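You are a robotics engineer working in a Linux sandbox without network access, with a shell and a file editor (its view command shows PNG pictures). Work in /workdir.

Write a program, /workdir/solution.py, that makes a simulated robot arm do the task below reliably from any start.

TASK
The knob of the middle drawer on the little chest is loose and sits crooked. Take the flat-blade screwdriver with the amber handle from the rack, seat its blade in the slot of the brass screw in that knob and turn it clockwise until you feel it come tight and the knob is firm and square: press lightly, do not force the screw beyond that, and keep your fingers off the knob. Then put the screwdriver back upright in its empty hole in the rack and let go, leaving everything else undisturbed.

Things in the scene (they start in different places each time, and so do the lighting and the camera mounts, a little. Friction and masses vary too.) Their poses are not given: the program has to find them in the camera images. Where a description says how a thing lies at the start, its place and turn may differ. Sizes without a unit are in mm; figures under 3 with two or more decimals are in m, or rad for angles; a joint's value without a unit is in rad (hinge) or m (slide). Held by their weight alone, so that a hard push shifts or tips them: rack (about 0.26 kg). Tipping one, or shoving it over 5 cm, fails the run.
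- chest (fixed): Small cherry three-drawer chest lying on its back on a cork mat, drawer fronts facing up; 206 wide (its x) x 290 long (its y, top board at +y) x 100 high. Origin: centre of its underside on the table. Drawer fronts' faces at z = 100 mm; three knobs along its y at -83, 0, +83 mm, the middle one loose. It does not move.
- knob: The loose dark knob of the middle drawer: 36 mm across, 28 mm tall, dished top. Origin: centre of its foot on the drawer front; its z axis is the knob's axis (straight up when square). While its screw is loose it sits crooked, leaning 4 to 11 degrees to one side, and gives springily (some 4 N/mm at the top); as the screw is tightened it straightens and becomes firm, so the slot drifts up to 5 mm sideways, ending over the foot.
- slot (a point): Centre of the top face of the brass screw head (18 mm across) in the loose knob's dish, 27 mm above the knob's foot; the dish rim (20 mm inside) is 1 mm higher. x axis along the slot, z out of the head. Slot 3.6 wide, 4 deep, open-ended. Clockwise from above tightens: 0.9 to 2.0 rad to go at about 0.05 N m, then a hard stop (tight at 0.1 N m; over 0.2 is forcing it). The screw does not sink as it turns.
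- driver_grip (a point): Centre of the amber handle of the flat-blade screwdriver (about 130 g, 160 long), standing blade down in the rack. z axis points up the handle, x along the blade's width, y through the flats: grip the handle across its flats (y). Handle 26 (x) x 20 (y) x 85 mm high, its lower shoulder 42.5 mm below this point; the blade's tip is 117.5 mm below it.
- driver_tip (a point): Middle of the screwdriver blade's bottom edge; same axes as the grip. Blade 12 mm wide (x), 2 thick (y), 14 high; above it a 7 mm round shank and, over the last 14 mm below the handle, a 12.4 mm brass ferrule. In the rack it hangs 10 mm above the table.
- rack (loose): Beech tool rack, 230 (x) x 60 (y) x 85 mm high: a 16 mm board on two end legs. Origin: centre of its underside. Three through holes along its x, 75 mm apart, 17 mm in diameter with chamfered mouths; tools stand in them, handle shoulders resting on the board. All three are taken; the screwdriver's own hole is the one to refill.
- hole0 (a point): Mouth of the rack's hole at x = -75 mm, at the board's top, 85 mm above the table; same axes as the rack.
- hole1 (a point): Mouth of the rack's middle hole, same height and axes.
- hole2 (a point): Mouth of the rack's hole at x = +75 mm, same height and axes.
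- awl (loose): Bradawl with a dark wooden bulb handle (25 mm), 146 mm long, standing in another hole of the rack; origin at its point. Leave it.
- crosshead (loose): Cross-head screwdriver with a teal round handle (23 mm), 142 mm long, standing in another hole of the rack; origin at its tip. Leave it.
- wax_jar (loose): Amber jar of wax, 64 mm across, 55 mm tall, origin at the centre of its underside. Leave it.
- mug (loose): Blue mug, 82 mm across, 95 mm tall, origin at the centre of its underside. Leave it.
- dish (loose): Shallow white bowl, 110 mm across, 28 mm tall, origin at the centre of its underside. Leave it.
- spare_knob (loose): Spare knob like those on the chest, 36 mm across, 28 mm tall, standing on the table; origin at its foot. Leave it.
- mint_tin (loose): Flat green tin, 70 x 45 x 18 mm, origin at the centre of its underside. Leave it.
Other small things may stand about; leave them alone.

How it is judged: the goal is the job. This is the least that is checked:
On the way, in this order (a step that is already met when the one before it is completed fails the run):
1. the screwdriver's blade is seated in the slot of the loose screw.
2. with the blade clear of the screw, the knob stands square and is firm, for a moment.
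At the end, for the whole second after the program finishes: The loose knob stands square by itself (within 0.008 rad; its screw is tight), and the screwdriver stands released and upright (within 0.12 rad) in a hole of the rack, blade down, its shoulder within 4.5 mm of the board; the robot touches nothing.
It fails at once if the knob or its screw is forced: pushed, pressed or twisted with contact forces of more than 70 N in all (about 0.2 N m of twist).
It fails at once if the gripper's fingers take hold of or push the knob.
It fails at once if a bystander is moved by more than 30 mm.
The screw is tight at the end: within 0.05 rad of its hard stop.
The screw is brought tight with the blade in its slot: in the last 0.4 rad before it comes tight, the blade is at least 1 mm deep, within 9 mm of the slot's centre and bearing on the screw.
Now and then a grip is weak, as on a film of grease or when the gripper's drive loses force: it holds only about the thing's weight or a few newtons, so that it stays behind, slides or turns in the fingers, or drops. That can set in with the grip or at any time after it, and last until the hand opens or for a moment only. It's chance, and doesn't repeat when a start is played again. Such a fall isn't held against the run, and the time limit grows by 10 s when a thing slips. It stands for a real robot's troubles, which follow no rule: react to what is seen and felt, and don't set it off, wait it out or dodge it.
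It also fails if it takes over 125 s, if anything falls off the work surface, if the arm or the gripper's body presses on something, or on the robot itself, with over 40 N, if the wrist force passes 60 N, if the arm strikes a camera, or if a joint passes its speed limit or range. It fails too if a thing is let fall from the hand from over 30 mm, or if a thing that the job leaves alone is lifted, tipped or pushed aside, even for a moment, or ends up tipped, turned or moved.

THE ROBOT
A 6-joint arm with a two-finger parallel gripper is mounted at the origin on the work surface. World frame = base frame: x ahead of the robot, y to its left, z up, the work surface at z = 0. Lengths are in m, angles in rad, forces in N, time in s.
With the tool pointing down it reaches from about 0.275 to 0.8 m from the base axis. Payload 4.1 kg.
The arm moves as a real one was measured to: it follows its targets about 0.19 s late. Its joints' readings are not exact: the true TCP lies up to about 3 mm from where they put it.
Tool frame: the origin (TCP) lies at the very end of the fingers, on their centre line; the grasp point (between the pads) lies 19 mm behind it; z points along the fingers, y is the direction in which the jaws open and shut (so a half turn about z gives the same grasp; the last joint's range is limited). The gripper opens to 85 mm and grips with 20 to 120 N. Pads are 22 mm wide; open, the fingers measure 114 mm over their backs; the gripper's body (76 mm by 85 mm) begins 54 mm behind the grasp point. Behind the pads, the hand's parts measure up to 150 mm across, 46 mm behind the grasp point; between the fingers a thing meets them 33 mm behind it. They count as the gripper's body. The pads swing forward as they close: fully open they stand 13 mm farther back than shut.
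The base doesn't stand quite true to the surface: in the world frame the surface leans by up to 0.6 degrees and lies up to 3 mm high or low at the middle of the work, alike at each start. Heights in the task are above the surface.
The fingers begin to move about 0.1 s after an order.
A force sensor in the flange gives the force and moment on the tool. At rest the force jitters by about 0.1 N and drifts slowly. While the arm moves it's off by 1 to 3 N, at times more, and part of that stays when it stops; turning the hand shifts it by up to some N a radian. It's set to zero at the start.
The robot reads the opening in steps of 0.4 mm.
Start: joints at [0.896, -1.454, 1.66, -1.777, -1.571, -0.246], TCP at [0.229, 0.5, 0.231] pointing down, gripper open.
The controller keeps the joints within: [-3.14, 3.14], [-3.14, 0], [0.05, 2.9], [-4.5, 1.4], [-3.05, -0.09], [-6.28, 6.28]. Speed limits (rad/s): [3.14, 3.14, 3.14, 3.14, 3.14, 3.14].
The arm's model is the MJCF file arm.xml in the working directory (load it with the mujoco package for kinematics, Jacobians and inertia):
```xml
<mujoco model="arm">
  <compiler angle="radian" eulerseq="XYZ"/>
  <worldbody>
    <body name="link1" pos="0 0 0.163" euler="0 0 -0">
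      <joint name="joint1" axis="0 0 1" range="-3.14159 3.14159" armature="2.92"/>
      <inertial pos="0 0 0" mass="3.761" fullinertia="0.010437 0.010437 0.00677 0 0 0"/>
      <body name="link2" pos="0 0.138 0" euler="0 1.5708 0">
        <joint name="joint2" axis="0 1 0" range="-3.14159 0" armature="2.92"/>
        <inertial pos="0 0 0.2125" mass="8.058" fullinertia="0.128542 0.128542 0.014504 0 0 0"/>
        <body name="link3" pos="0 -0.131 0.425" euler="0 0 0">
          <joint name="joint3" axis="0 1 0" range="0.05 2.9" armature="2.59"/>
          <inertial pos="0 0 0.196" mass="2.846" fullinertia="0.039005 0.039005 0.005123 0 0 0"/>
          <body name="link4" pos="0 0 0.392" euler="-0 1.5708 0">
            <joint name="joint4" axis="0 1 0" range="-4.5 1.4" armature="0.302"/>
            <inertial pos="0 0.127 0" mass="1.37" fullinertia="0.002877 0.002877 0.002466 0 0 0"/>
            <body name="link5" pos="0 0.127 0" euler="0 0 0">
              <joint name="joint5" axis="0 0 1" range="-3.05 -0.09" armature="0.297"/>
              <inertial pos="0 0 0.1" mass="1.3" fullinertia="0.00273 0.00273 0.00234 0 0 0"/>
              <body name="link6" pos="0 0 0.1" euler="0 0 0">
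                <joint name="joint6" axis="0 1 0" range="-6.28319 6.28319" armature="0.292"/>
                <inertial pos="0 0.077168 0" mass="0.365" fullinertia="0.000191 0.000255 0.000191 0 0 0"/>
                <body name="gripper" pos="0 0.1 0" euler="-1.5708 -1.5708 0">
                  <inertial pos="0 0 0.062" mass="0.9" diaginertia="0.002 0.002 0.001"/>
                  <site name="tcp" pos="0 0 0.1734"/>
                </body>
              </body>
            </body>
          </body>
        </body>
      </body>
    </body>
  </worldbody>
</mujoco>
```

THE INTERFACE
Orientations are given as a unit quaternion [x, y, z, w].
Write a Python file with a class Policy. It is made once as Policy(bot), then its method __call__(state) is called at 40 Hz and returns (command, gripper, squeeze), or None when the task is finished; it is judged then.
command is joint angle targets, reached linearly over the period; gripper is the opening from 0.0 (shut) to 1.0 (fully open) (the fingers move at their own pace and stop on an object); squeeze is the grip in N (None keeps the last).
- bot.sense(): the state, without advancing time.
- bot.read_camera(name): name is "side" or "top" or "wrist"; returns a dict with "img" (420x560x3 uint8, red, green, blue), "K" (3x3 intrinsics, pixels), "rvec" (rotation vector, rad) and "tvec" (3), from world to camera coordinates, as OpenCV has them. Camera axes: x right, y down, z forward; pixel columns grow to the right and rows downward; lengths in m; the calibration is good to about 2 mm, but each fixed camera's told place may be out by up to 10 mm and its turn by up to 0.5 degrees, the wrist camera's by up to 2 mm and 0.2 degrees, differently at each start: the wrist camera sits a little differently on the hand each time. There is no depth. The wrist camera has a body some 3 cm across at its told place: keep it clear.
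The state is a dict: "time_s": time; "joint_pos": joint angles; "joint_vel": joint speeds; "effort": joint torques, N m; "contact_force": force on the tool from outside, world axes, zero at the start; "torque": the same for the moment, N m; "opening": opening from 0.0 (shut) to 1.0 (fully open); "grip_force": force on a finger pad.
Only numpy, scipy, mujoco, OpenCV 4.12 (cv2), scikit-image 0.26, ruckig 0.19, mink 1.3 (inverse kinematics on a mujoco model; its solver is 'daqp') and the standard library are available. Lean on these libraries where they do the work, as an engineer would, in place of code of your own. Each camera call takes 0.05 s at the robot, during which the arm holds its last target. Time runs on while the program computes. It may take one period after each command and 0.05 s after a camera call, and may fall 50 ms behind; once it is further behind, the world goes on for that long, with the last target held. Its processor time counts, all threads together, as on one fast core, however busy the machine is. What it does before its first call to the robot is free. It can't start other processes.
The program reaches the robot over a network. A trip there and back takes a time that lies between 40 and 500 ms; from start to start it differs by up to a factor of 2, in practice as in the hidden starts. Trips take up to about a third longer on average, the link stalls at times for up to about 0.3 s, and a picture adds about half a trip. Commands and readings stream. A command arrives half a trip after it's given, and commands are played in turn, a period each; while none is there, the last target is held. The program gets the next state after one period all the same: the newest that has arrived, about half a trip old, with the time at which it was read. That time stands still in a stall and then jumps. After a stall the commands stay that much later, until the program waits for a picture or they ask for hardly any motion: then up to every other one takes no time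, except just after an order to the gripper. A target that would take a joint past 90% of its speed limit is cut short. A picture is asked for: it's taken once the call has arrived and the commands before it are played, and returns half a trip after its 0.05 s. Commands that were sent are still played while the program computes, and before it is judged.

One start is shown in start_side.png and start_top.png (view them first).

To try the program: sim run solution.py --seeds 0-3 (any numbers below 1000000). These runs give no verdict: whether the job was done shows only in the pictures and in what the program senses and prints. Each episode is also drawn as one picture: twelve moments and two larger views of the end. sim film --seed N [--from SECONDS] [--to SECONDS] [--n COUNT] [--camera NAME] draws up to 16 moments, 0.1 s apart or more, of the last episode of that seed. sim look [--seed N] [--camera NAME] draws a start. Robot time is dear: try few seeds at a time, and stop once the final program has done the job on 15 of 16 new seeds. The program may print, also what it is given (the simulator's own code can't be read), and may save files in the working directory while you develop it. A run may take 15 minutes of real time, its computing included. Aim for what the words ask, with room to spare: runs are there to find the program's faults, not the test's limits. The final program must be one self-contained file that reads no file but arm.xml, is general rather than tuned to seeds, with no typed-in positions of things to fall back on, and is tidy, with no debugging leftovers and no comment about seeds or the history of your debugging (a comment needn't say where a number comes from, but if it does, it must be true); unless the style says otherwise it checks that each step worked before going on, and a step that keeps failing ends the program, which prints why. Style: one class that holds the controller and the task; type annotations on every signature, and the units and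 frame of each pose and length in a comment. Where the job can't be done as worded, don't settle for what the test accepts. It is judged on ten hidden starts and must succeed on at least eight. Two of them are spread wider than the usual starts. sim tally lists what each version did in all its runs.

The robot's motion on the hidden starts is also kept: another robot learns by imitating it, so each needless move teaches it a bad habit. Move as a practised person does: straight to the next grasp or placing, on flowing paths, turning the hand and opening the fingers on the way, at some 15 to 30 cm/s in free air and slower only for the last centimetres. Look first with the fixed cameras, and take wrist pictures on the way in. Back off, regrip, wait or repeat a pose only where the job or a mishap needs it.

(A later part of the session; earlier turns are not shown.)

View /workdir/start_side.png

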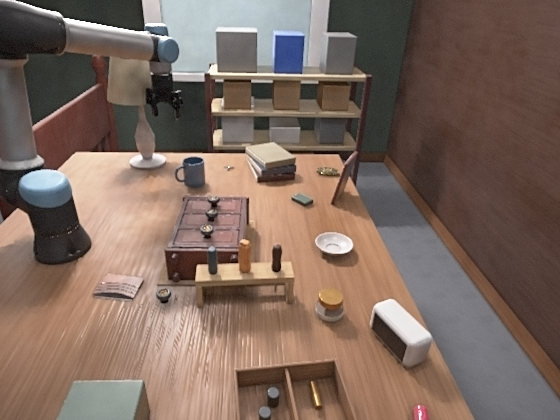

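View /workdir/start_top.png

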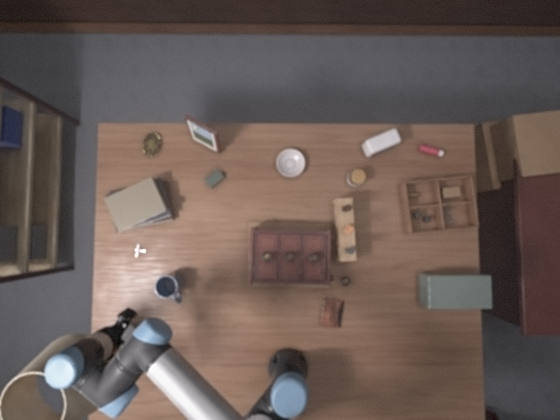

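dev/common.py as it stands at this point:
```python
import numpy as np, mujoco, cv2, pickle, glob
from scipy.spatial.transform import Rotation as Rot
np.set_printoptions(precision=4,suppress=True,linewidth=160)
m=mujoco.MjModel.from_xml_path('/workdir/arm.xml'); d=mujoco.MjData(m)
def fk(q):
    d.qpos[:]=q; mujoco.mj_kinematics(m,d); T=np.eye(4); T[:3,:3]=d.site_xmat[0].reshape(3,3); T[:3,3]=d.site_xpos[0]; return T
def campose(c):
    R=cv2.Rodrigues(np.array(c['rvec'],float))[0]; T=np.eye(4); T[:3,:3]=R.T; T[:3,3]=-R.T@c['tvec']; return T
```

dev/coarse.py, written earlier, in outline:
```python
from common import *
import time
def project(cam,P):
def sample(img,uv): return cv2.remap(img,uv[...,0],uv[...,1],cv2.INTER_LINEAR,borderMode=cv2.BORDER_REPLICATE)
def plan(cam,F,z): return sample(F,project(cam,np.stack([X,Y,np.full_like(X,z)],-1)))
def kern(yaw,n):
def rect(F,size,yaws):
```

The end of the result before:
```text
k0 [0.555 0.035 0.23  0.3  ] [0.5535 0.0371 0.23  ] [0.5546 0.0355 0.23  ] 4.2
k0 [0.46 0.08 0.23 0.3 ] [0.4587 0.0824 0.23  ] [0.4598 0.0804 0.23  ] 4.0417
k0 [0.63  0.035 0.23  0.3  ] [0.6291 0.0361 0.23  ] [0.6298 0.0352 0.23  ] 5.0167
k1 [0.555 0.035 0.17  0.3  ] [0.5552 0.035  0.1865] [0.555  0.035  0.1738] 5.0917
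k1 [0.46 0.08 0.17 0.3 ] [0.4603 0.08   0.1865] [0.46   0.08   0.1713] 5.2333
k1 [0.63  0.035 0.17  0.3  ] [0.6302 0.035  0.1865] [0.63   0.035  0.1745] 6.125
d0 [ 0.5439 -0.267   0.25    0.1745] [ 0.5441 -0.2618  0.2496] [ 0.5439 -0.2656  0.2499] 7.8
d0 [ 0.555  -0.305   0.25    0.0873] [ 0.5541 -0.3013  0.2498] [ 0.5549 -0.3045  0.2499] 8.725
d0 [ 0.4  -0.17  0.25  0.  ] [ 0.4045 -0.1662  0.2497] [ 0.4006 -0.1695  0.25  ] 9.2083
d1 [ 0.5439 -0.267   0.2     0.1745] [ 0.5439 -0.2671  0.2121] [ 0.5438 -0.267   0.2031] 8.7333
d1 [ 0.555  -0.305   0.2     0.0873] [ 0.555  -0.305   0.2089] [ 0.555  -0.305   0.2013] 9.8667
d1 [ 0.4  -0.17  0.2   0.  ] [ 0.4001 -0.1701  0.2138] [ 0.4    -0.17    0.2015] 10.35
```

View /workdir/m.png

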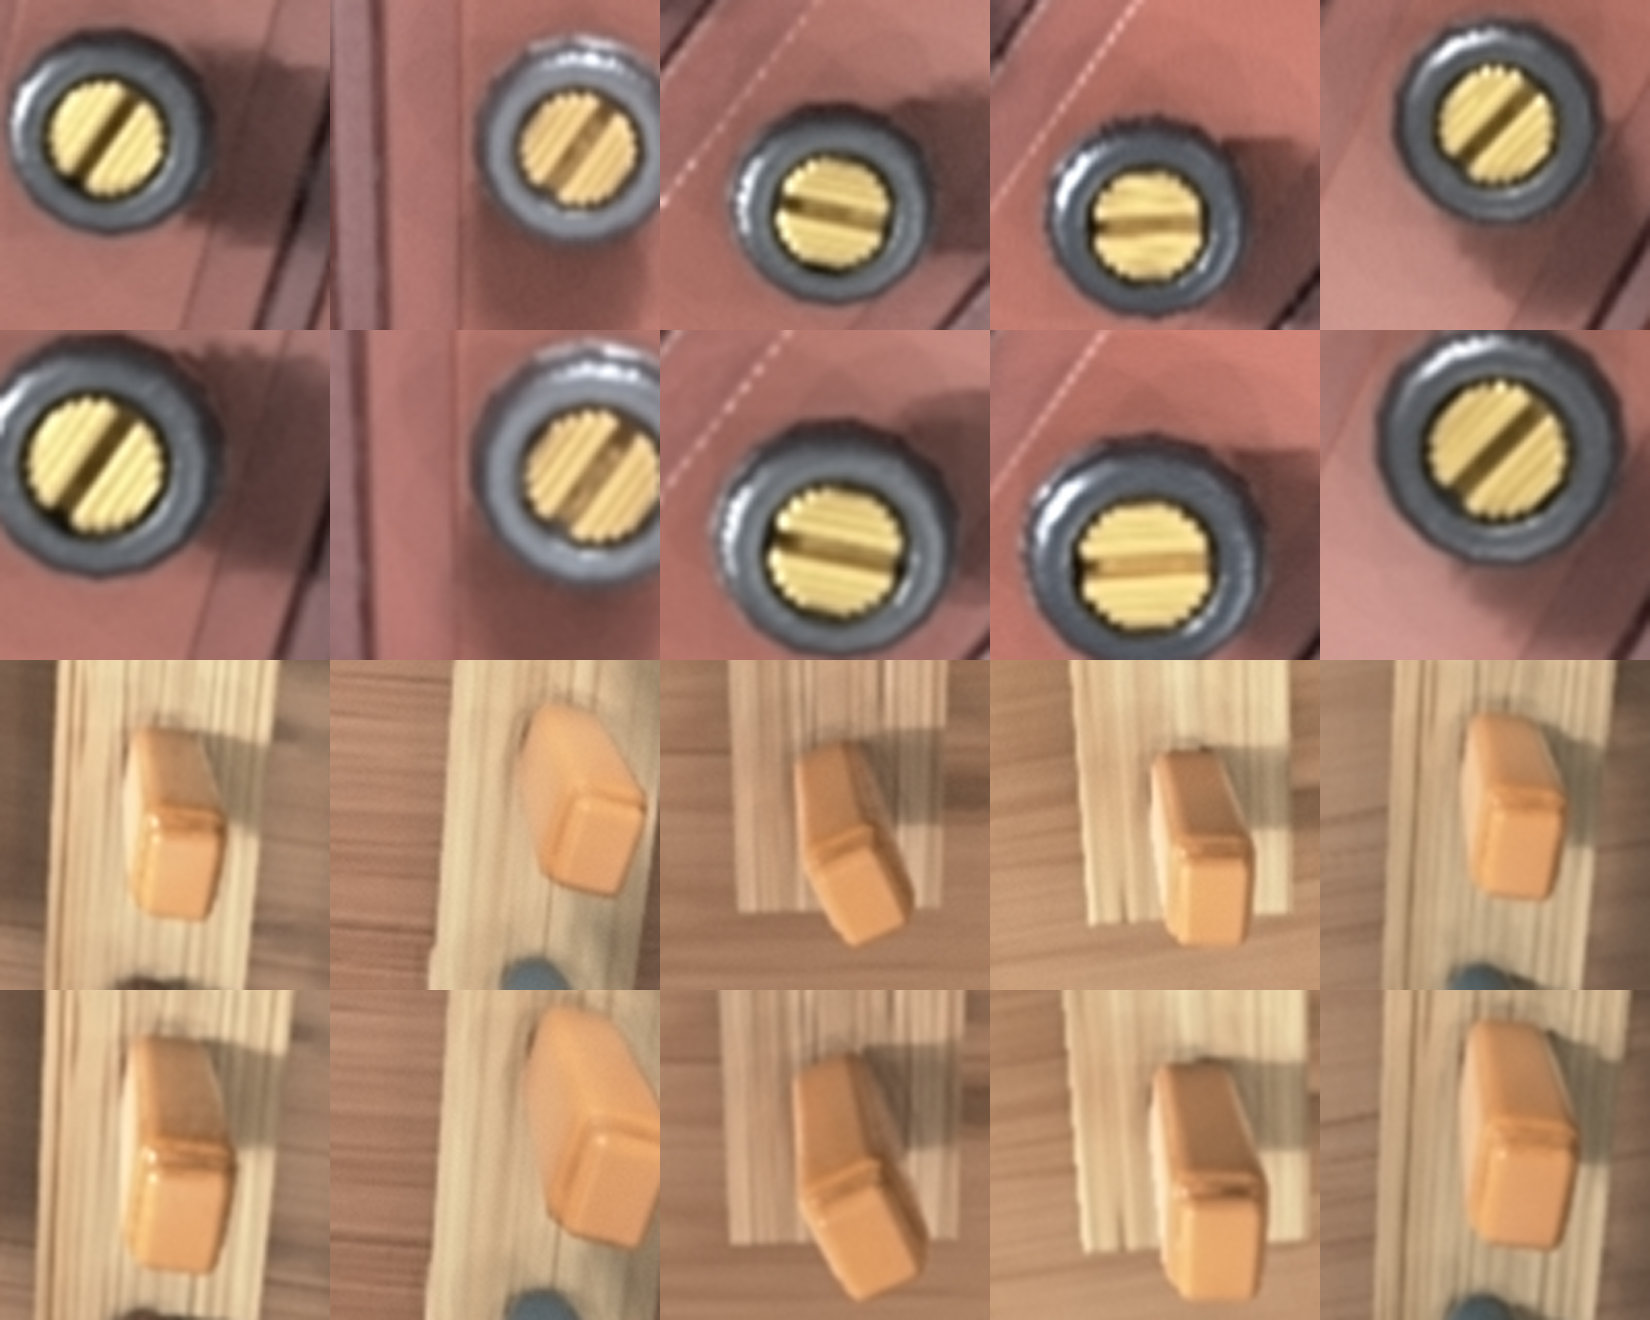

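```bash
cd /workdir/dev; python -c "
from common import *
from coarse import project
Ds=[pickle.load(open(f,'rb')) for f in sorted(glob.glob('../data/t1*'))]
Ds.pop(4)
def crop(D,k,z,r,f):
    c=D['pics'][k]; u=project(c,np.array([*c['p'][:2],z])); I=cv2.getRectSubPix(c['img'],(2*r,2*r),tuple(map(float,u)))
    return cv2.resize(np.clip(f(I),0,255).astype(np.uint8),(330,330),interpolation=cv2.INTER_CUBIC)
L=lambda I:np.log(I+4.)
lab=lambda I:cv2.cvtColor(I,cv2.COLOR_RGB2LAB).astype(float)
fs=[lambda I:(L(I)[...,0]-L(I)[...,2])*200,lambda I:(L(I)[...,0]-L(I)[...,1])*400,lambda I:(I[...,0]*1.-I[...,2])*1.6,lambda I:(lab(I)[...,1]+lab(I)[...,2]-256)*3]
cv2.imwrite('../m.png',np.vstack([np.hstack([crop(D,'d1',.14,65,f) for D in Ds]) for f in fs]))
"
```

View /workdir/m.png

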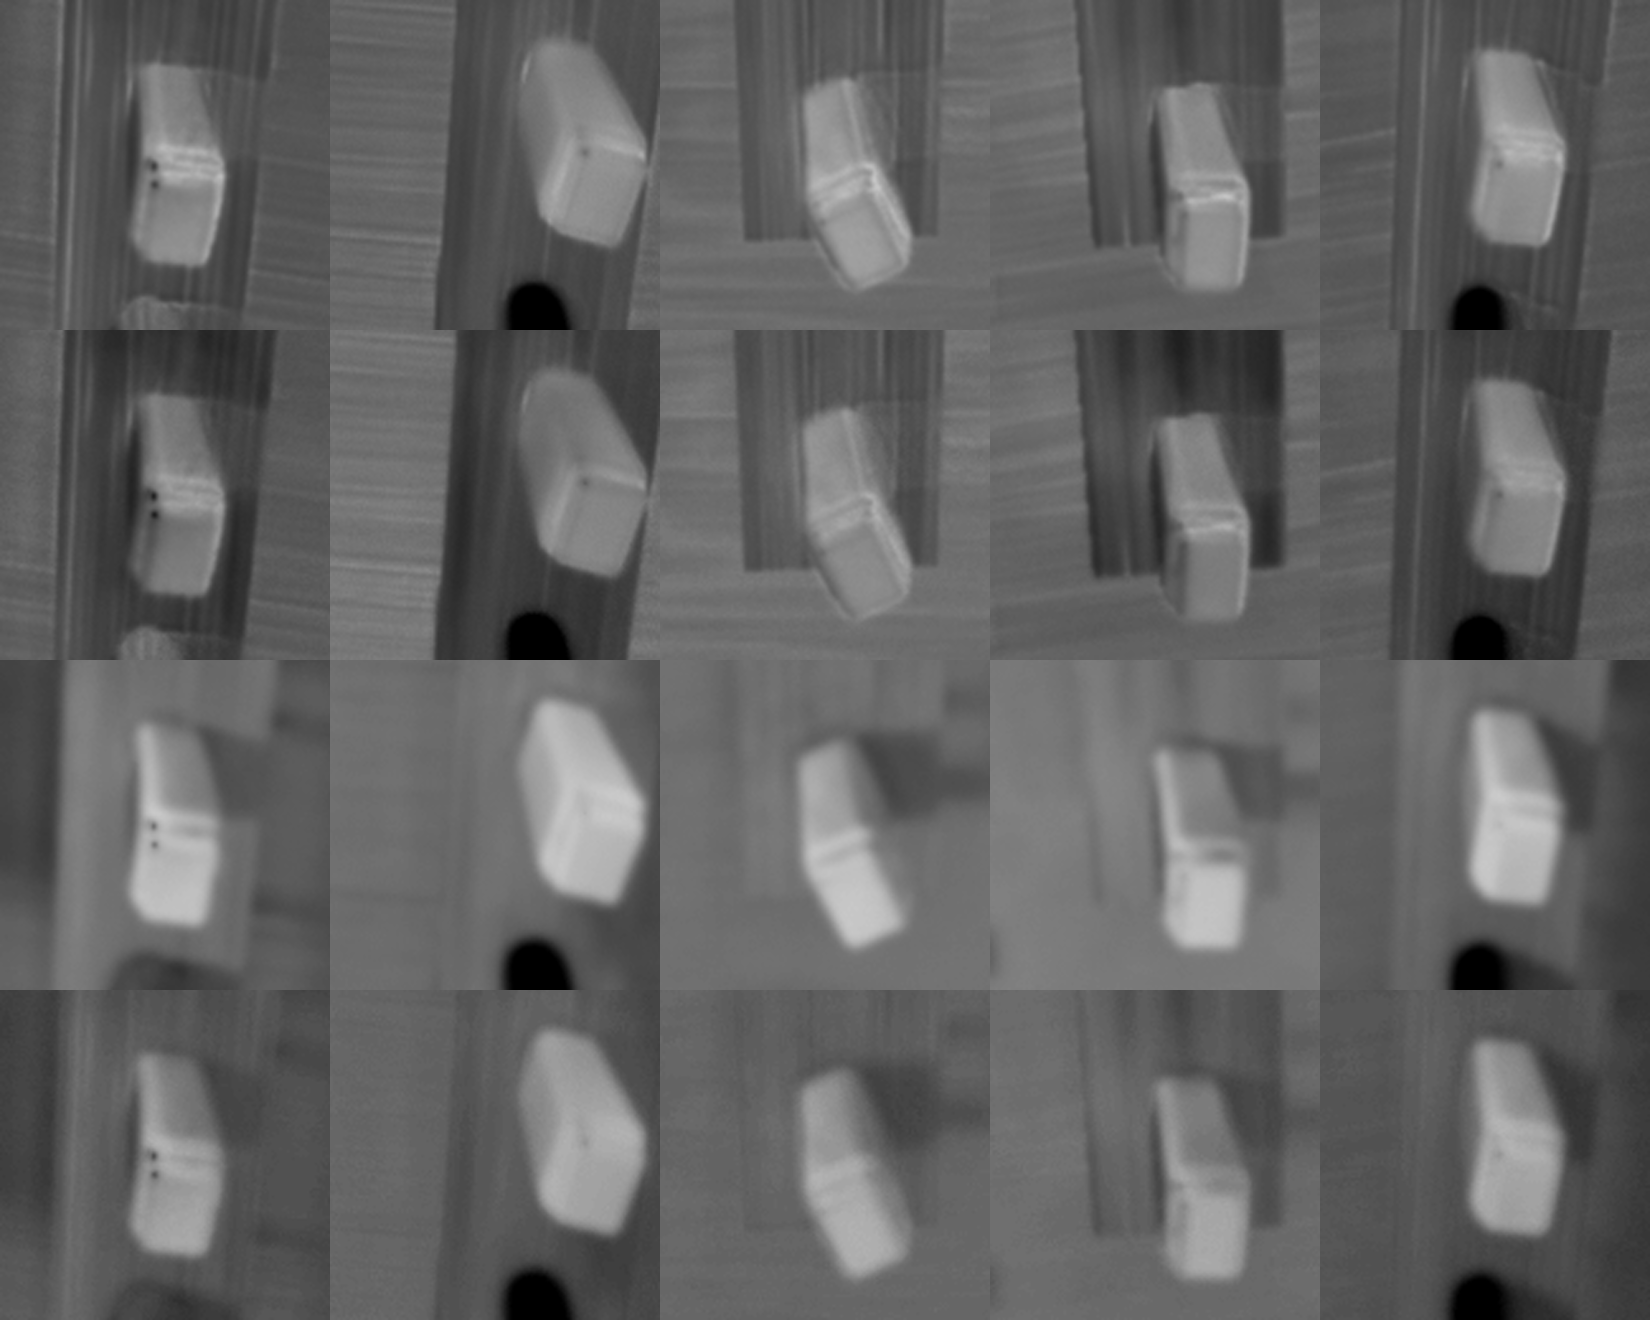

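```bash
cd /workdir/dev; cat > fine.py <<'E'
from common import *
from coarse import project,sample
from scipy.optimize import minimize
import time
def ring(hx,hy,z,c=.0015):
    return [[sx*a,sy*b,z] for sx in(-1,1) for sy in(-1,1) for a,b in((hx,hy-c),(hx-c,hy))]
def hmodel(zb=.078,cx=.011,cy=.008): return np.array(ring(.013,.01,0.001)+ring(.013,.01,zb)+ring(cx,cy,.085))
HM=hmodel()
def outline(cam,p,HM):
    c,s=np.cos(p[3]),np.sin(p[3]); P=HM@np.array([[c,s,0],[-s,c,0],[0,0,1]])+p[:3]
    H=cv2.convexHull(project(cam,P))[:,0]; H=np.vstack([H,H[:1]]); E=np.diff(H,axis=0); l=np.hypot(*E.T); cum=np.r_[0,np.cumsum(l)]
    t=(np.arange(120)+.5)/120*cum[-1]; k=np.searchsorted(cum,t)-1; D=E[k]/l[k,None]
    return H[k]+D*(t-cum[k])[:,None],np.c_[D[:,1],-D[:,0]]
def amber(img):
    I=img.astype(np.float32); L=np.log(I+4)
    return (L[...,0]-L[...,2])*.6+(L[...,0]-L[...,1])*.6+(I[...,0]-I[...,2])/250
def hscore(cam,F,p,HM,offs=(1.,2.,3.)):
    P,N=outline(cam,p,HM); o=np.array(offs)[:,None,None]
    v=(sample(F,(P-o*N).astype(np.float32))-sample(F,(P+o*N).astype(np.float32))).mean(0)
    return np.tanh(v/.3).mean()
def fit_handle(cam,xy,yaw0,HM=HM,freez=False):
    F=cv2.GaussianBlur(amber(cam['img']),(0,0),.8)
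    best=[]
    for yaw in yaw0+np.arange(-4,4)*np.pi/8:
        P,_=outline(cam,np.array([*xy,.085,yaw]),HM); c=P.mean(0); K=np.zeros((161,161),np.uint8)
        cv2.fillConvexPoly(K,np.rint(P-c+80).astype(np.int32),1); O=cv2.dilate(K,np.ones((11,11)))-K; I=K-cv2.erode(K,np.ones((15,15)))
        W=cv2.getRectSubPix(F,(161+130,161+130),tuple(map(float,c)))
        S=cv2.matchTemplate(W,(I/I.sum()-O/O.sum()).astype(np.float32),cv2.TM_CCORR); _,v,_,u=cv2.minMaxLoc(S)
        best.append((v,yaw,np.array(u)-65.))
    v,yaw,du=max(best,key=lambda b:b[0])
    x=backproj(cam,project(cam,np.array([*xy,.135]))+du,.135)
    p0=np.array([x[0],x[1],.085,yaw]); sc=np.array([.002,.002,.002*freez,.15])
    for offs in((2.,4.,6.),(1.,2.,3.)):
        r=minimize(lambda a:-hscore(cam,F,p0+a*sc,HM,offs),np.zeros(4),method='Nelder-Mead',options=dict(initial_simplex=np.vstack([np.zeros(4),np.eye(4)]),xatol=.03,fatol=1e-3))
        p0=p0+r.x*sc
    return p0,-r.fun
def backproj(cam,uv,z):
    T=campose(cam); r=T[:3,:3]@np.linalg.solve(cam['K'],np.r_[uv,1.]); return T[:3,3]+r*(z-T[2,3])/r[2]
def headmodel(u,v,w=.0018):
    e=.0004
    disc=1/(1+np.exp((np.hypot(u,v)-.009)/e)); slot=1/(1+np.exp((abs(v)-w)/e))
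    return disc,slot
def fit_screw(cam,xy,z=.127,R=.03):
    I=cam['img'].astype(np.float32); st=.0005; n=int((R+.013)/st); g=np.arange(-n,n+1)*st; A,B=np.meshgrid(g,g,indexing='ij')
    W=sample(I,project(cam,np.stack([xy[0]+A,xy[1]+B,np.full_like(A,z)],-1)))
    brass=np.minimum(W[...,0],W[...,1])-W[...,2]; k=np.arange(-26,27)*st; a,b=np.meshgrid(k,k,indexing='ij'); r=np.hypot(a,b)
    i=(r<.009)*1.;o=(r>.010)*(r<.013)*1.
    S=cv2.matchTemplate(brass,(i/i.sum()-o/o.sum()).astype(np.float32),cv2.TM_CCORR); _,v,_,u=cv2.minMaxLoc(S)
    c=np.array([xy[0]+g[u[1]+26],xy[1]+g[u[0]+26]])
    # pixel-space fit
    uv=np.rint(project(cam,np.array([*c,z]))).astype(int); U,V=np.meshgrid(uv[0]+np.arange(-30,31),uv[1]+np.arange(-30,31))
    T=campose(cam); ray=np.stack([U,V,np.ones_like(U)],-1)@np.linalg.inv(cam['K']).T@T[:3,:3].T; P=(T[:3,3]+ray*((z-T[2,3])/ray[...,2:]))[...,:2]-c
    k=np.hypot(*P.transpose(2,0,1))<.0115; P=P[k]; px=I[V[k],U[k]]; Y=px[:,0]+px[:,1]-px[:,2]
    def res(p):
        q=P-p[:2]*1e-3; u=q@[np.cos(p[2]),np.sin(p[2])]; v=q@[-np.sin(p[2]),np.cos(p[2])]
        disc,slot=headmodel(u*.009/(p[3]*1e-3),v*.009/(p[3]*1e-3))
        M=np.c_[np.ones(len(u)),disc*(1-slot),disc*slot]; co=np.linalg.lstsq(M,Y,rcond=None)[0]; res.co=co; return M@co-Y
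    a0=min(np.arange(18)*np.pi/18,key=lambda a:np.sum(res(np.array([0,0,a,9.]))**2))
    from scipy.optimize import least_squares
    r=least_squares(res,[0,0,a0,9.],diff_step=None); res(r.x)
    return np.r_[c+r.x[:2]*1e-3,r.x[2:]],v,res.co,1-np.var(r.fun)/np.var(Y)
if __name__=='__main__':
    Ds=[pickle.load(open(f,'rb')) for f in sorted(glob.glob('../data/t1*'))]
    for D in Ds:
        for k in('k0','k1'):
            c=D['pics'][k]; t=time.time(); r=fit_screw(c,c['p'][:2]); print(k,r[0]*[1e3,1e3,1,1],r[1:],round(time.time()-t,3))
    Ds.pop(4); O=[]
    for D in Ds:
        for k in('d0','d1'):
            c=D['pics'][k]; t=time.time(); p,s=fit_handle(c,c['p'][:2],c['p'][3]); print(k,p*[1e3,1e3,1e3,1],s,round(time.time()-t,3),fit_handle(c,c['p'][:2],c['p'][3],freez=True)[0]*[1e3,1e3,1e3,1])
            P,_=outline(c,p,HM); u=P.mean(0).astype(int)-55; im=cv2.resize(c['img'][u[1]:u[1]+110,u[0]:u[0]+110,::-1],None,fx=3,fy=3,interpolation=cv2.INTER_CUBIC)
            for q in P: cv2.circle(im,tuple(((q-u+.5)*3).astype(int)),1,(255,0,0))
            O.append(im)
    cv2.imwrite('../m.png',np.vstack([np.hstack(O[::2]),np.hstack(O[1::2])]))
E
python fine.py
```

View /workdir/m.png

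```text
k0 [556.6316  45.9565   2.8617   9.2309] (56.332298278808594, array([ 81.7886, 245.0525,  54.1737]), np.float64(0.9432953123421786)) 0.029
k1 [556.4415  45.8953   2.8673   9.3052] (57.76543426513672, array([ 72.4006, 255.2847,  58.002 ]), np.float64(0.9290959637078097)) 0.013
k0 [466.8483  67.5489   2.8664   9.2596] (52.67514419555664, array([104.3999, 199.3066,  86.8192]), np.float64(0.9464865482106677)) 0.013
k1 [466.7173  67.519    2.8732   9.2954] (55.018943786621094, array([ 96.7966, 208.314 ,  86.1908]), np.float64(0.9275564544981029)) 0.018
k0 [622.1354  31.2088   1.64     9.4376] (56.031227111816406, array([ 82.2463, 222.5646, 107.0827]), np.float64(0.9245956067758072)) 0.014
k1 [621.9792  30.9243   1.642    9.4652] (59.577308654785156, array([ 83.059 , 229.8646, 103.8631]), np.float64(0.9083163126032712)) 0.018
k0 [494.2118 212.6447   1.9344   9.3451] (60.90810775756836, array([ 81.9442, 236.595 , 131.9047]), np.float64(0.940295757648972)) 0.012
k1 [494.1423 212.8814   1.9394   9.4009] (66.45206451416016, array([ 80.7539, 244.7091, 165.3396]), np.float64(0.9263263287951923)) 0.016
k0 [586.8434 198.3982   1.9311   9.1315] (51.227317810058594, array([ 90.5338, 188.9582, 117.2066]), np.float64(0.9252095341733261)) 0.02
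k1 [586.8474 198.2212   1.9321   9.1672] (55.619720458984375, array([ 90.9325, 204.5605, 114.0145]), np.float64(0.9213613886637271)) 0.018
k0 [507.2724 210.4088   2.7157   9.3136] (56.85177230834961, array([ 83.676 , 231.934 ,  71.0512]), np.float64(0.9379193796931075)) 0.011
k1 [506.9515 210.347    2.7081   9.3451] (57.119346618652344, array([ 69.5485, 236.5707,  75.5572]), np.float64(0.9385337500782803)) 0.013
d0 [ 543.3345 -269.4167   85.        0.2557] 0.4796163737773895 0.047 [ 519.2598 -279.0889   26.5184   -0.0246]
d1 [ 542.9742 -269.9231   85.        0.2022] 0.49026766419410706 0.06 [ 533.7985 -272.9673   62.8711    0.113 ]
d0 [ 561.1444 -321.9475   85.        1.3974] 0.423376202583313 0.059 [ 556.6664 -326.6131   63.8496    1.8817]
d1 [ 561.826  -326.0117   85.        0.7796] 0.38452962040901184 0.05 [ 550.9765 -330.5226   48.1022    1.5918]
d0 [ 393.4806 -177.3926   85.        0.2845] 0.5156852006912231 0.054 [ 384.5348 -179.3429   61.5218    0.3392]
d1 [ 393.6729 -177.5948   85.        0.2654] 0.4613608717918396 0.045 [ 385.2771 -179.1336   65.0326    0.3458]
d0 [ 431.2986 -187.7596   85.       -0.0048] 0.44884413480758667 0.058 [ 419.7512 -188.9124   54.6514   -0.0709]
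d1 [ 431.2279 -187.3875   85.       -0.0504] 0.42813238501548767 0.069 [ 419.1398 -187.8284   58.6782   -0.1061]
d0 [ 541.1997 -189.3983   85.       -0.1812] 0.5488803386688232 0.087 [ 530.3972 -191.3926   55.8828   -0.2441]
d1 [ 541.387  -189.2614   85.       -0.17  ] 0.5387260317802429 0.066 [ 531.4742 -190.6952   62.6738   -0.2278]
```

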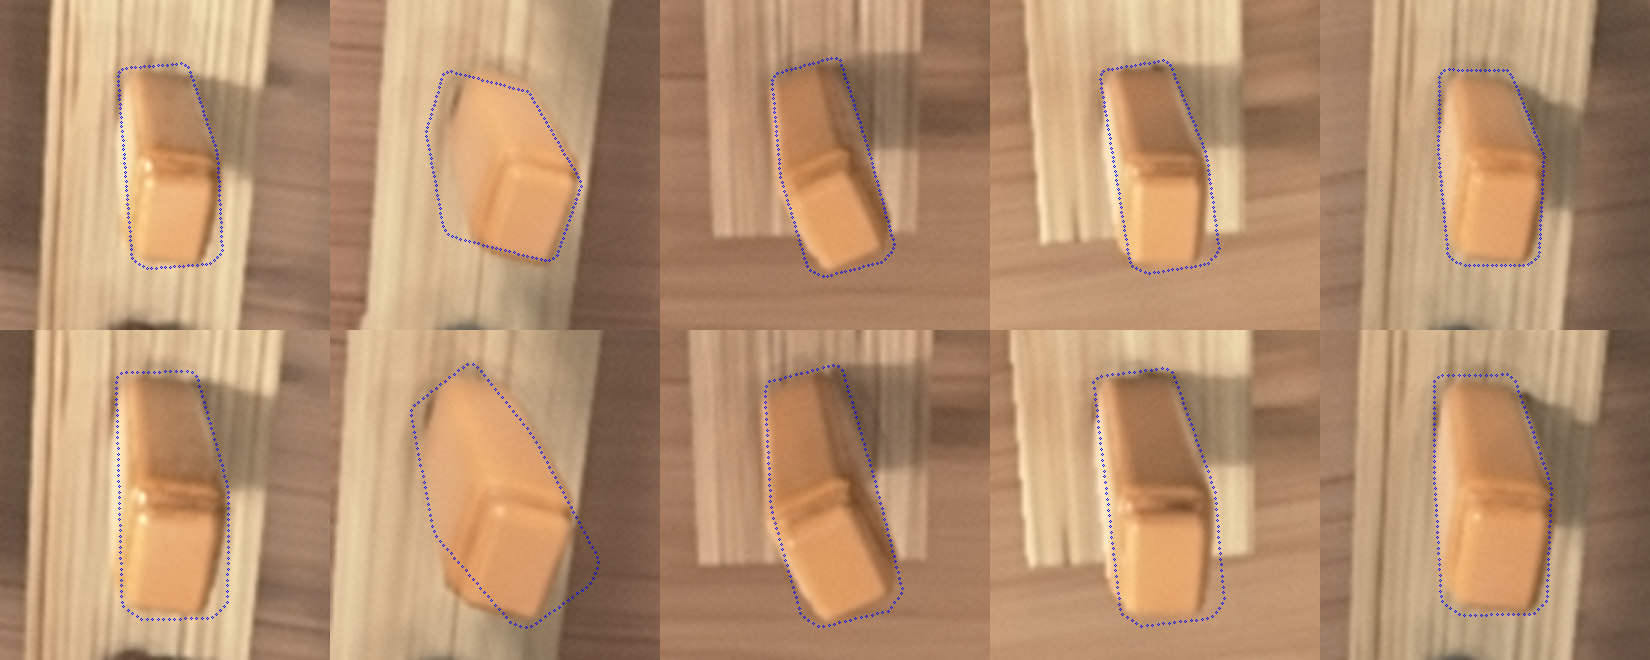

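```bash
cd /workdir/dev; cat > shape.py <<'E'
from fine import *
Ds=[pickle.load(open(f,'rb')) for f in sorted(glob.glob('../data/t1*'))]; Ds.pop(4)
C=[D['pics'][k] for D in Ds for k in('d0','d1')]; F=[cv2.GaussianBlur(amber(c['img']),(0,0),.8) for c in C]
P=np.array([[.543,-.2697,.085,.05],[.561,-.324,.085,-.25],[.3935,-.1775,.085,.45],[.4313,-.1876,.085,-.2],[.5413,-.1893,.085,-.3]])
def mk(a):
    a=a*1e-3; return np.array(ring(.013,.01,a[0],a[4])+ring(.013,.01,a[1],a[4])+ring(a[2],a[3],.085,a[5]))
a=np.array([4,74,9.5,7,2,1.5,0.]); 
def tot(a,P): 
    return -np.mean([hscore(c,f,P[i//2]+[0,0,a[6]*1e-3,0],mk(a)) for i,(c,f) in enumerate(zip(C,F))])
for it in range(6):
    for j in range(5):
        sc=np.array([.002,.002,0,.15]); H=mk(a)
        r=minimize(lambda x:-sum(hscore(C[i],F[i],P[j]+[0,0,a[6]*1e-3,0]+x*sc,H) for i in(2*j,2*j+1)),np.zeros(4),method='Nelder-Mead',options=dict(initial_simplex=np.vstack([np.zeros(4),np.eye(4)]),xatol=.02)); P[j]+=r.x*sc
    r=minimize(tot,a,args=(P,),method='Nelder-Mead',options=dict(initial_simplex=np.vstack([a,a+np.eye(7)*1.5]),xatol=.05)); a=r.x; print(a,r.fun)
print(P); O=[]; H=mk(a); H[:,2]+=a[6]*1e-3
for c in C:
    p,s=fit_handle(c,c['p'][:2],c['p'][3],H); print(p*[1e3,1e3,1e3,1],s)
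    Q,_=outline(c,p,H); u=Q.mean(0).astype(int)-55; im=cv2.resize(c['img'][u[1]:u[1]+110,u[0]:u[0]+110,::-1],None,fx=3,fy=3,interpolation=cv2.INTER_CUBIC)
    for q in Q: cv2.circle(im,tuple(((q-u+.5)*3).astype(int)),1,(255,0,0))
    O.append(im)
cv2.imwrite('../m.png',np.vstack([np.hstack(O[::2]),np.hstack(O[1::2])]))
E
python shape.py
```

View /workdir/m.png

```text
[ 4.8542 73.3202  9.8662  6.3597  4.1246  1.7317 -0.7511] -0.5900517702102661
[ 5.0255 71.4621 10.185   7.1689  4.4595  2.5033 -1.6918] -0.595802903175354
[ 5.5873 71.1092 10.5023  7.1788  4.4418  2.0872 -2.737 ] -0.5986765027046204
[ 5.3978 71.0187 10.5881  7.1896  4.3462  2.2062 -3.0107] -0.5999254584312439
[ 5.5704 71.3187 10.6748  7.2332  4.3238  2.2357 -3.4251] -0.6004876494407654
[ 5.5051 71.3009 10.6735  7.2269  4.322   2.2462 -3.5123] -0.6009199619293213
[[ 0.5419 -0.2704  0.085   0.1986]
 [ 0.5602 -0.3257  0.085  -0.2053]
 [ 0.3926 -0.1777  0.085   0.3273]
 [ 0.4305 -0.1878  0.085  -0.0462]
 [ 0.5395 -0.1904  0.085  -0.1822]]
[ 541.8558 -270.7977   85.        0.1683] 0.5648525953292847
[ 541.574  -270.6039   85.        0.166 ] 0.6059879660606384
[ 560.171  -325.7944   85.        2.9421] 0.6217105984687805
[ 560.748  -325.5637   85.        1.0617] 0.41780757904052734
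[ 392.5427 -177.5807   85.        0.3196] 0.5946488976478577
[ 392.6231 -177.7295   85.        0.3531] 0.552672803401947
[ 430.4704 -187.986    85.       -0.0125] 0.5564154386520386
[ 430.4301 -187.4939   85.       -0.0491] 0.5740572810173035
[ 539.4131 -190.4309   85.       -0.1914] 0.6447804570198059
[ 539.4264 -190.3639   85.       -0.1806] 0.6613741517066956
```

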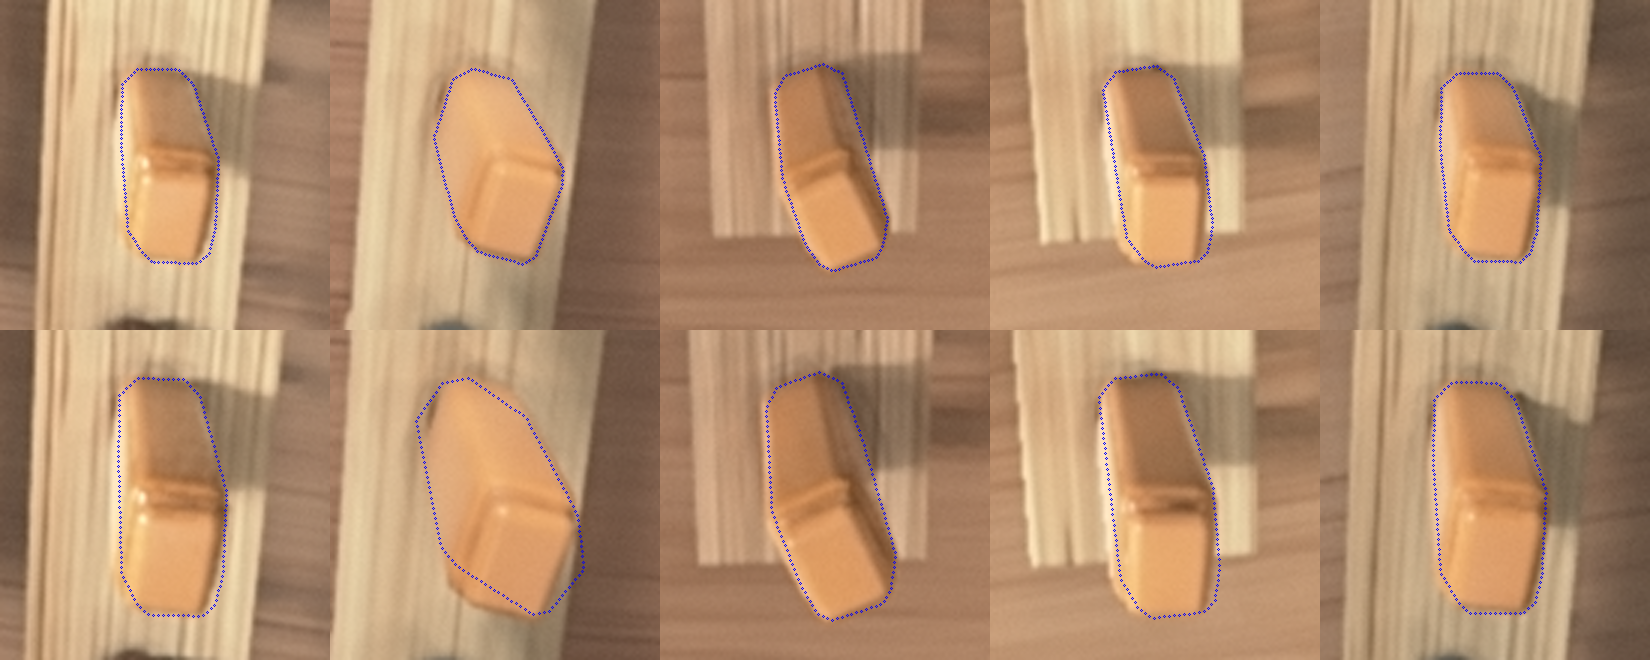

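```bash
cd /workdir/dev; python - <<'E'
s=open('coarse.py').read()
a=s.index("    beech="); b=s.index("if __name__")
s=s[:a]+'''    def spot(F,z):
        P=plan(cam,F,z); return cv2.dilate(cv2.GaussianBlur(P,(0,0),1.)-cv2.GaussianBlur(P,(0,0),4),np.ones((2,2)))
    S=rect(plan(cam,g-2*np.maximum(cherry,-.1)+2*np.minimum(r-b-.25,0),.085),(.23,.06),yaws)*reach
    amb=spot(2.5*r-g-b,.15); teal=spot(b-1.5*r,.125); dark=spot(-g,.125)
    k,ii,jj=np.nonzero(S>.3*S.max())
    h=np.array([-1,0,1])[:,None]*.075/STEP
    I=np.clip(np.rint(ii+h*np.cos(yaws[k])).astype(int),0,len(xs)-1);J=np.clip(np.rint(jj+h*np.sin(yaws[k])).astype(int),0,len(ys)-1)
    A,T,D=(np.clip(m[I,J],0,.3) for m in (amb,teal,dark))
    oth=np.maximum(np.roll(T,1,0)*np.roll(D,2,0),np.roll(T,2,0)*np.roll(D,1,0))
    sc=(np.minimum(S[k,ii,jj],.35)*A*oth)**.25
    a,n=np.unravel_index(sc.argmax(),sc.shape)
    far=np.hypot(I-I[a,n],J-J[a,n])*STEP>.04
    return chest,(sc.max(),xs[ii[n]],ys[jj[n]],yaws[k[n]],a-1,S[k[n],ii[n],jj[n]],A[a,n],oth[a,n]**.5,sc[far].max())
'''+s[b:]
open('coarse.py','w').write(s)
E
python coarse.py
```

```text
0 [ 0.62    0.055  -0.3491  0.1531] [ 0.2678  0.465  -0.15    0.     -1.      0.3864  0.1804  0.2855  0.1744] 0.29
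1 [0.46   0.08   0.3491 0.1262] [ 0.2957  0.555  -0.305   0.0873  0.      0.405   0.2428  0.3     0.134 ] 0.27
2 [ 0.5     0.235  -0.3491  0.1599] [ 0.2726  0.5    -0.165  -0.1745 -1.      0.3462  0.1831  0.295   0.1879] 0.27
3 [0.565  0.035  0.     0.1455] [ 0.2734  0.47   -0.275   0.0873  1.      0.3692  0.2062  0.2782  0.1784] 0.27
4 [ 0.58    0.195  -0.3491  0.1523] [ 0.2328  0.58   -0.155   0.0873 -1.      0.2042  0.1954  0.2712  0.175 ] 0.28
5 [ 0.505   0.225  -0.1745  0.1678] [ 0.2952  0.47   -0.15   -0.2618  1.      0.3402  0.25    0.2988  0.1964] 0.29
6 [ 0.42    0.175  -0.0873  0.1422] [ 0.2451  0.43   -0.165   0.0873  0.      0.269   0.1655  0.2847  0.1388] 0.29
7 [ 0.52    0.18   -0.2618  0.1525] [ 0.281   0.52   -0.3     0.1745  0.      0.2967  0.2337  0.3     0.1778] 0.29
8 [0.535  0.21   0.1745 0.1619] [ 0.2956  0.465  -0.295  -0.2618 -1.      0.3379  0.2571  0.2965  0.181 ] 0.29
9 [0.625  0.155  0.1745 0.1677] [ 0.2798  0.555  -0.28   -0.2618  0.      0.2837  0.2402  0.3     0.1272] 0.29
10 [ 0.67    0.225  -0.2618  0.1405] [ 0.2681  0.505  -0.315  -0.0873  1.      0.318   0.208   0.2795  0.1672] 0.29
11 [ 0.585   0.135  -0.3491  0.164 ] [ 0.2732  0.445  -0.175   0.1745 -1.      0.4052  0.195   0.2858  0.1307] 0.29
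12 [ 0.465   0.12   -0.2618  0.1498] [ 0.2841  0.475  -0.22    0.0873 -1.      0.3555  0.2887  0.2539  0.1613] 0.28
13 [ 0.605   0.085  -0.1745  0.1378] [ 0.2701  0.505  -0.3     0.0873  0.      0.3497  0.218   0.2642  0.1195] 0.28
14 [0.47   0.065  0.1745 0.1575] [ 0.2719  0.63   -0.155  -0.0873  1.      0.479   0.2671  0.2418  0.1606] 0.23
15 [ 0.53    0.235  -0.3491  0.1224] [ 0.2895  0.535  -0.27   -0.0873  0.      0.3273  0.2676  0.2832  0.147 ] 0.28
16 [ 0.565   0.075  -0.0873  0.144 ] [ 0.2776  0.45   -0.185  -0.1745  1.      0.4332  0.1886  0.3     0.1784] 0.35
17 [ 0.575   0.165  -0.0873  0.1427] [ 0.2751  0.515  -0.265   0.      0.      0.3707  0.2709  0.2458  0.1358] 0.32
18 [ 0.61    0.1    -0.3491  0.1563] [ 0.2786  0.4    -0.355  -0.0873 -1.      0.2945  0.2698  0.2754  0.2136] 0.33
19 [ 0.445   0.08   -0.3491  0.1393] [ 0.2424  0.49   -0.22   -0.1745 -1.      0.2412  0.1977  0.269   0.1262] 0.36
20 [0.49   0.16   0.     0.1333] [ 0.2432  0.425  -0.365   0.      0.      0.2967  0.2278  0.2275  0.1503] 0.36
21 [ 0.6     0.055  -0.3491  0.1347] [ 0.2882  0.41   -0.21    0.2618  1.      0.3181  0.2409  0.3     0.1395] 0.34
22 [0.575  0.2    0.0873 0.1473] [ 0.2902  0.53   -0.32   -0.1745  0.      0.3303  0.2727  0.2807  0.1442] 0.36
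23 [ 0.535   0.12   -0.3491  0.1663] [ 0.2927  0.5    -0.355   0.      1.      0.3965  0.2608  0.2836  0.1824] 0.33
24 [0.43   0.16   0.     0.1585] [ 0.2879  0.44   -0.285   0.0873  1.      0.3401  0.2356  0.2927  0.1559] 0.35
25 [ 0.63    0.075  -0.0873  0.1343] [ 0.2835  0.505  -0.31   -0.1745 -1.      0.3419  0.2357  0.2831  0.1566] 0.34
26 [0.585  0.09   0.0873 0.158 ] [ 0.2661  0.54   -0.31   -0.0873  0.      0.3012  0.2452  0.2606  0.1856] 0.33
27 [ 0.46    0.09   -0.1745  0.1464] [ 0.2622  0.42   -0.25   -0.0873  1.      0.2411  0.2254  0.295   0.2241] 0.29
28 [0.52   0.075  0.1745 0.1607] [ 0.291   0.55   -0.265  -0.0873 -1.      0.3546  0.2283  0.2995  0.1889] 0.31
29 [ 0.5     0.105  -0.1745  0.161 ] [ 0.2734  0.38   -0.355  -0.3491  0.      0.2563  0.2422  0.3     0.1626] 0.33
30 [0.595  0.1    0.0873 0.1296] [ 0.2686  0.455  -0.16   -0.0873  0.      0.4623  0.2274  0.2556  0.1537] 0.35
31 [ 0.585  -0.015  -0.0873  0.1582] [ 0.3049  0.375  -0.29    0.1745  1.      0.3882  0.2846  0.2946  0.1592] 0.24
32 [ 0.63    0.145  -0.0873  0.1622] [ 0.2881  0.51   -0.11    0.1745 -1.      0.5176  0.2462  0.2827  0.1683] 0.22
33 [ 0.47    0.19   -0.1745  0.1383] [ 0.2753  0.385  -0.345  -0.1745  0.      0.3136  0.2445  0.2738  0.1606] 0.23
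34 [0.535  0.09   0.0873 0.1263] [ 0.2516  0.52   -0.135  -0.0873 -1.      0.4327  0.1518  0.2746  0.1704] 0.26
35 [0.43   0.13   0.3491 0.1274] [ 0.2574  0.535  -0.34    0.0873 -1.      0.2065  0.2536  0.2894  0.132 ] 0.32
```

```bash
cd /workdir/dev; python - <<'E'
s=open('fine.py').read()
s=s.replace("HM=hmodel()","HM=np.array(ring(.013,.01,.004,.004)+ring(.013,.01,.071,.004)+ring(.0106,.0072,.084,.002))")
a=s.index("    v,yaw,du=max(best"); b=s.index("def backproj")
s=s[:a]+'''    out=[]
    for v,yaw,du in sorted(best,key=lambda b:-b[0])[:4]:
        x=backproj(cam,project(cam,np.array([*xy,.135]))+du,.135)
        p0=np.array([x[0],x[1],.085,yaw]); sc=np.array([.002,.002,.002*freez,.15])
        for offs in((2.,4.,6.),(1.,2.,3.)):
            r=minimize(lambda a:-hscore(cam,F,p0+a*sc,HM,offs),np.zeros(4),method='Nelder-Mead',options=dict(initial_simplex=np.vstack([np.zeros(4),np.eye(4)]),xatol=.05,fatol=2e-3))
            p0=p0+r.x*sc
        out.append((p0,-r.fun))
    return max(out,key=lambda o:o[1])
'''+s[b:]
open('fine.py','w').write(s)
E
cat > mk.sh <<'E'
(cat common.py; for f in coarse fine; do sed -n '2,/^if __name__/p' $f.py | sed '$d' | grep -v '^from coarse'; done; cat base.py $1.py) > run_$1.py
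E
cat > t2.py <<'E'
def near(a,ref): return ref+(a-ref+np.pi/2)%np.pi-np.pi/2
class Policy(Base):
    name='t2'
    def avg(s,t):
        F=[]
        for _ in range(int(t*40)): yield; F.append(np.r_[s.st['contact_force'],s.st['torque']])
        return np.mean(F,0)
    def W(s): return np.r_[s.st['contact_force'],s.st['torque']]
    def task(s):
        c,r=detect(s.pic('top','top'))
        h=np.array([r[1]+r[4]*.075*np.cos(r[3]),r[2]+r[4]*.075*np.sin(r[3])]); a=r[3]
        s.g=.6
        yield from s.move([*h,.22,a]); yield from s.wait(.3); p,sc=fit_handle(s.pic('d0'),h,a); p[3]=near(p[3],a); print('handle',p,sc)
        s.tag='down'; yield from s.move([*p[:2],.19,p[3]]); yield from s.wait(.3); s.pic('d1')
        yield from s.move([*p[:2],.124,p[3]],.12); yield from s.wait(.5)
        s.tag='close'; s.g=0.; s.f=60.; yield from s.wait(1.5); s.pic('g'); print(s.st)
        s.tag='lift'; yield from s.move([*p[:2],.23,p[3]],.12); yield from s.wait(.3); s.pic('lift')
        s.tag='go';yield from s.move([*p[:2],.31,p[3]]); L=.114
        yield from s.move([c[0],c[1],.127+L+.06,0.]); yield from s.wait(.3)
        k=fit_screw(s.pic('k0'),c[:2]); print(k); k=k[0]; y=near(k[2],.6)
        yield from s.move([*k[:2],.127+L+.045,y]); yield from s.wait(.4); k2=fit_screw(s.pic('k1'),k[:2]); print(k2); k=k2[0]
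        yield from s.move([*k[:2],.127+L+.03,y]); yield from s.wait(.4); s.pic('k2')
        yield from s.move([*k[:2],.127+L+.008,y]); yield from s.wait(.4); s.pic('k3')
        s.tag='zero'; W0=yield from s.avg(.7); s.tag='touch'
        while s.p[2]>.127+L-.012 and (s.W()-W0)[2]<2: s.p[2]-=.0015/40; yield
        s.tag='hold'; W=yield from s.avg(1.); W=yield from s.avg(.5); print('touch',s.p[2]-L,W-W0); s.pic('k4')
        s.tag='turn'
        while s.p[3]>y-2.2:
            w=s.W()-W0
            if w[5]>.11 or np.linalg.norm(w[:3])>25: break
            s.p[3]-=.12/40; s.p[:2]+=np.clip(w[:2]*.00015,-.001,.001)/40; s.p[2]+=np.clip((w[2]-4)*.00005,-.001,.001)/40; yield
        s.tag='hold2'; yield from s.wait(1.2); print('turned',y-s.p[3],s.W()-W0); s.pic('k5')
        s.tag='out'; yield from s.move(s.p+[0,0,0,.06]); yield from s.move(s.p+[0,0,.05,0]); yield from s.wait(.4); s.pic('k6')
        s.tag='back'; yield from s.move([*s.p[:2],.31,s.p[3]]); yield from s.move([*p[:2],.31,p[3]]); yield from s.move([*p[:2],.24,p[3]]); yield from s.wait(.3); s.pic('h')
        s.tag='in'; yield from s.move([*p[:2],.13,p[3]],.05); s.tag='seat'; yield from s.move([*p[:2],.1245,p[3]],.005); yield from s.wait(.8)
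        s.g=.6; s.tag='open'; yield from s.wait(1.); yield from s.move([*p[:2],.22,p[3]]); s.pic('end')
E
sh mk.sh t2; cd ..; sim run dev/run_t2.py --seeds 0-1
```

```text
seed 0: ran (67.43 s, 0.31 s of it while the program computed)
  peaks (forces smoothed over 0.04 s; joint_speed as a share of its limit): {'wrist_N': 29.96, 'joint_speed': 0.47}
  printed:
    handle [ 0.3935 -0.1776  0.085   0.2986] 0.5498285889625549
    {'time_s': 10.0333, 'joint_pos': array([-0.7395, -1.6483,  2.1519, -2.075 , -1.5708, -1.038 ]), 'joint_vel': array([-0.0008,  0.0007, -0.0003,  0.0001, -0.0005, -0.0005]), 'effort': array([ -0.1177, -15.7803, -19.3675,  -2.3369,   0.0203,  -0.0073]), 'contact_force': array([ 5.7196, -3.93  ,  3.2952]), 'torque': array([-0.0803, -0.0929, -0.0614]), 'grip_force': 57.33700470998883, 'opening': 0.240655737704918}
    (array([0.6222, 0.0323, 1.6683, 9.364 ]), 49.414207458496094, array([102.2066, 180.1815, 112.616 ]), np.float64(0.8609827454767983))
    (array([0.6247, 0.0302, 1.641 , 9.2381]), 42.685028076171875, array([ 90.1948, 159.5415,  75.0943]), np.float64(0.8728648784294861))
    touch 0.12453750000000115 [-0.4429  0.2322  7.1046  0.1343  0.2439  0.0009]
    turned 2.2019999999999773 [ 7.4459 -2.0688  1.6984  3.1215  1.0437 -0.1794]
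seed 1: ran (67.09 s, 0.32 s of it while the program computed)
  peaks (forces smoothed over 0.04 s; joint_speed as a share of its limit): {'wrist_N': 28.97, 'joint_speed': 0.6}
  printed:
    handle [ 0.5611 -0.3253  0.085  -0.1481] 0.6593913435935974
    {'time_s': 11.025, 'joint_pos': array([-0.7336, -1.1494,  1.5515, -1.973 , -1.5708, -0.5855]), 'joint_vel': array([ 0.0001, -0.0004,  0.0002, -0.0005,  0.0009, -0.0004]), 'effort': array([ -0.205 , -39.8359, -21.3333,  -2.431 ,   0.006 ,  -0.0014]), 'contact_force': array([-6.892 ,  0.2542,  0.4466]), 'torque': array([-0.0483, -0.0089, -0.0461]), 'grip_force': 15.813735723495483, 'opening': 0.23206088992974236}
    (array([0.4673, 0.0683, 2.8649, 9.0279]), 43.173954010009766, array([108.1235, 166.6021,  62.6987]), np.float64(0.9467763901841466))
    (array([0.4678, 0.0686, 2.8691, 9.0983]), 43.37907409667969, array([107.5799, 165.9269,  69.7036]), np.float64(0.9426786593987859))
    touch 0.12678750000000089 [ 0.4785  0.1644  2.9034 -0.0232  0.0094  0.0074]
    turned 2.2019999999999826 [ 3.5679  9.2862  1.6282 -0.0439 -0.1543 -0.1217]
seed 0 drawn, picture: /workdir/pics/film_10_0.png
seed 1 drawn, picture: /workdir/pics/film_10_1.png
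2 run
```

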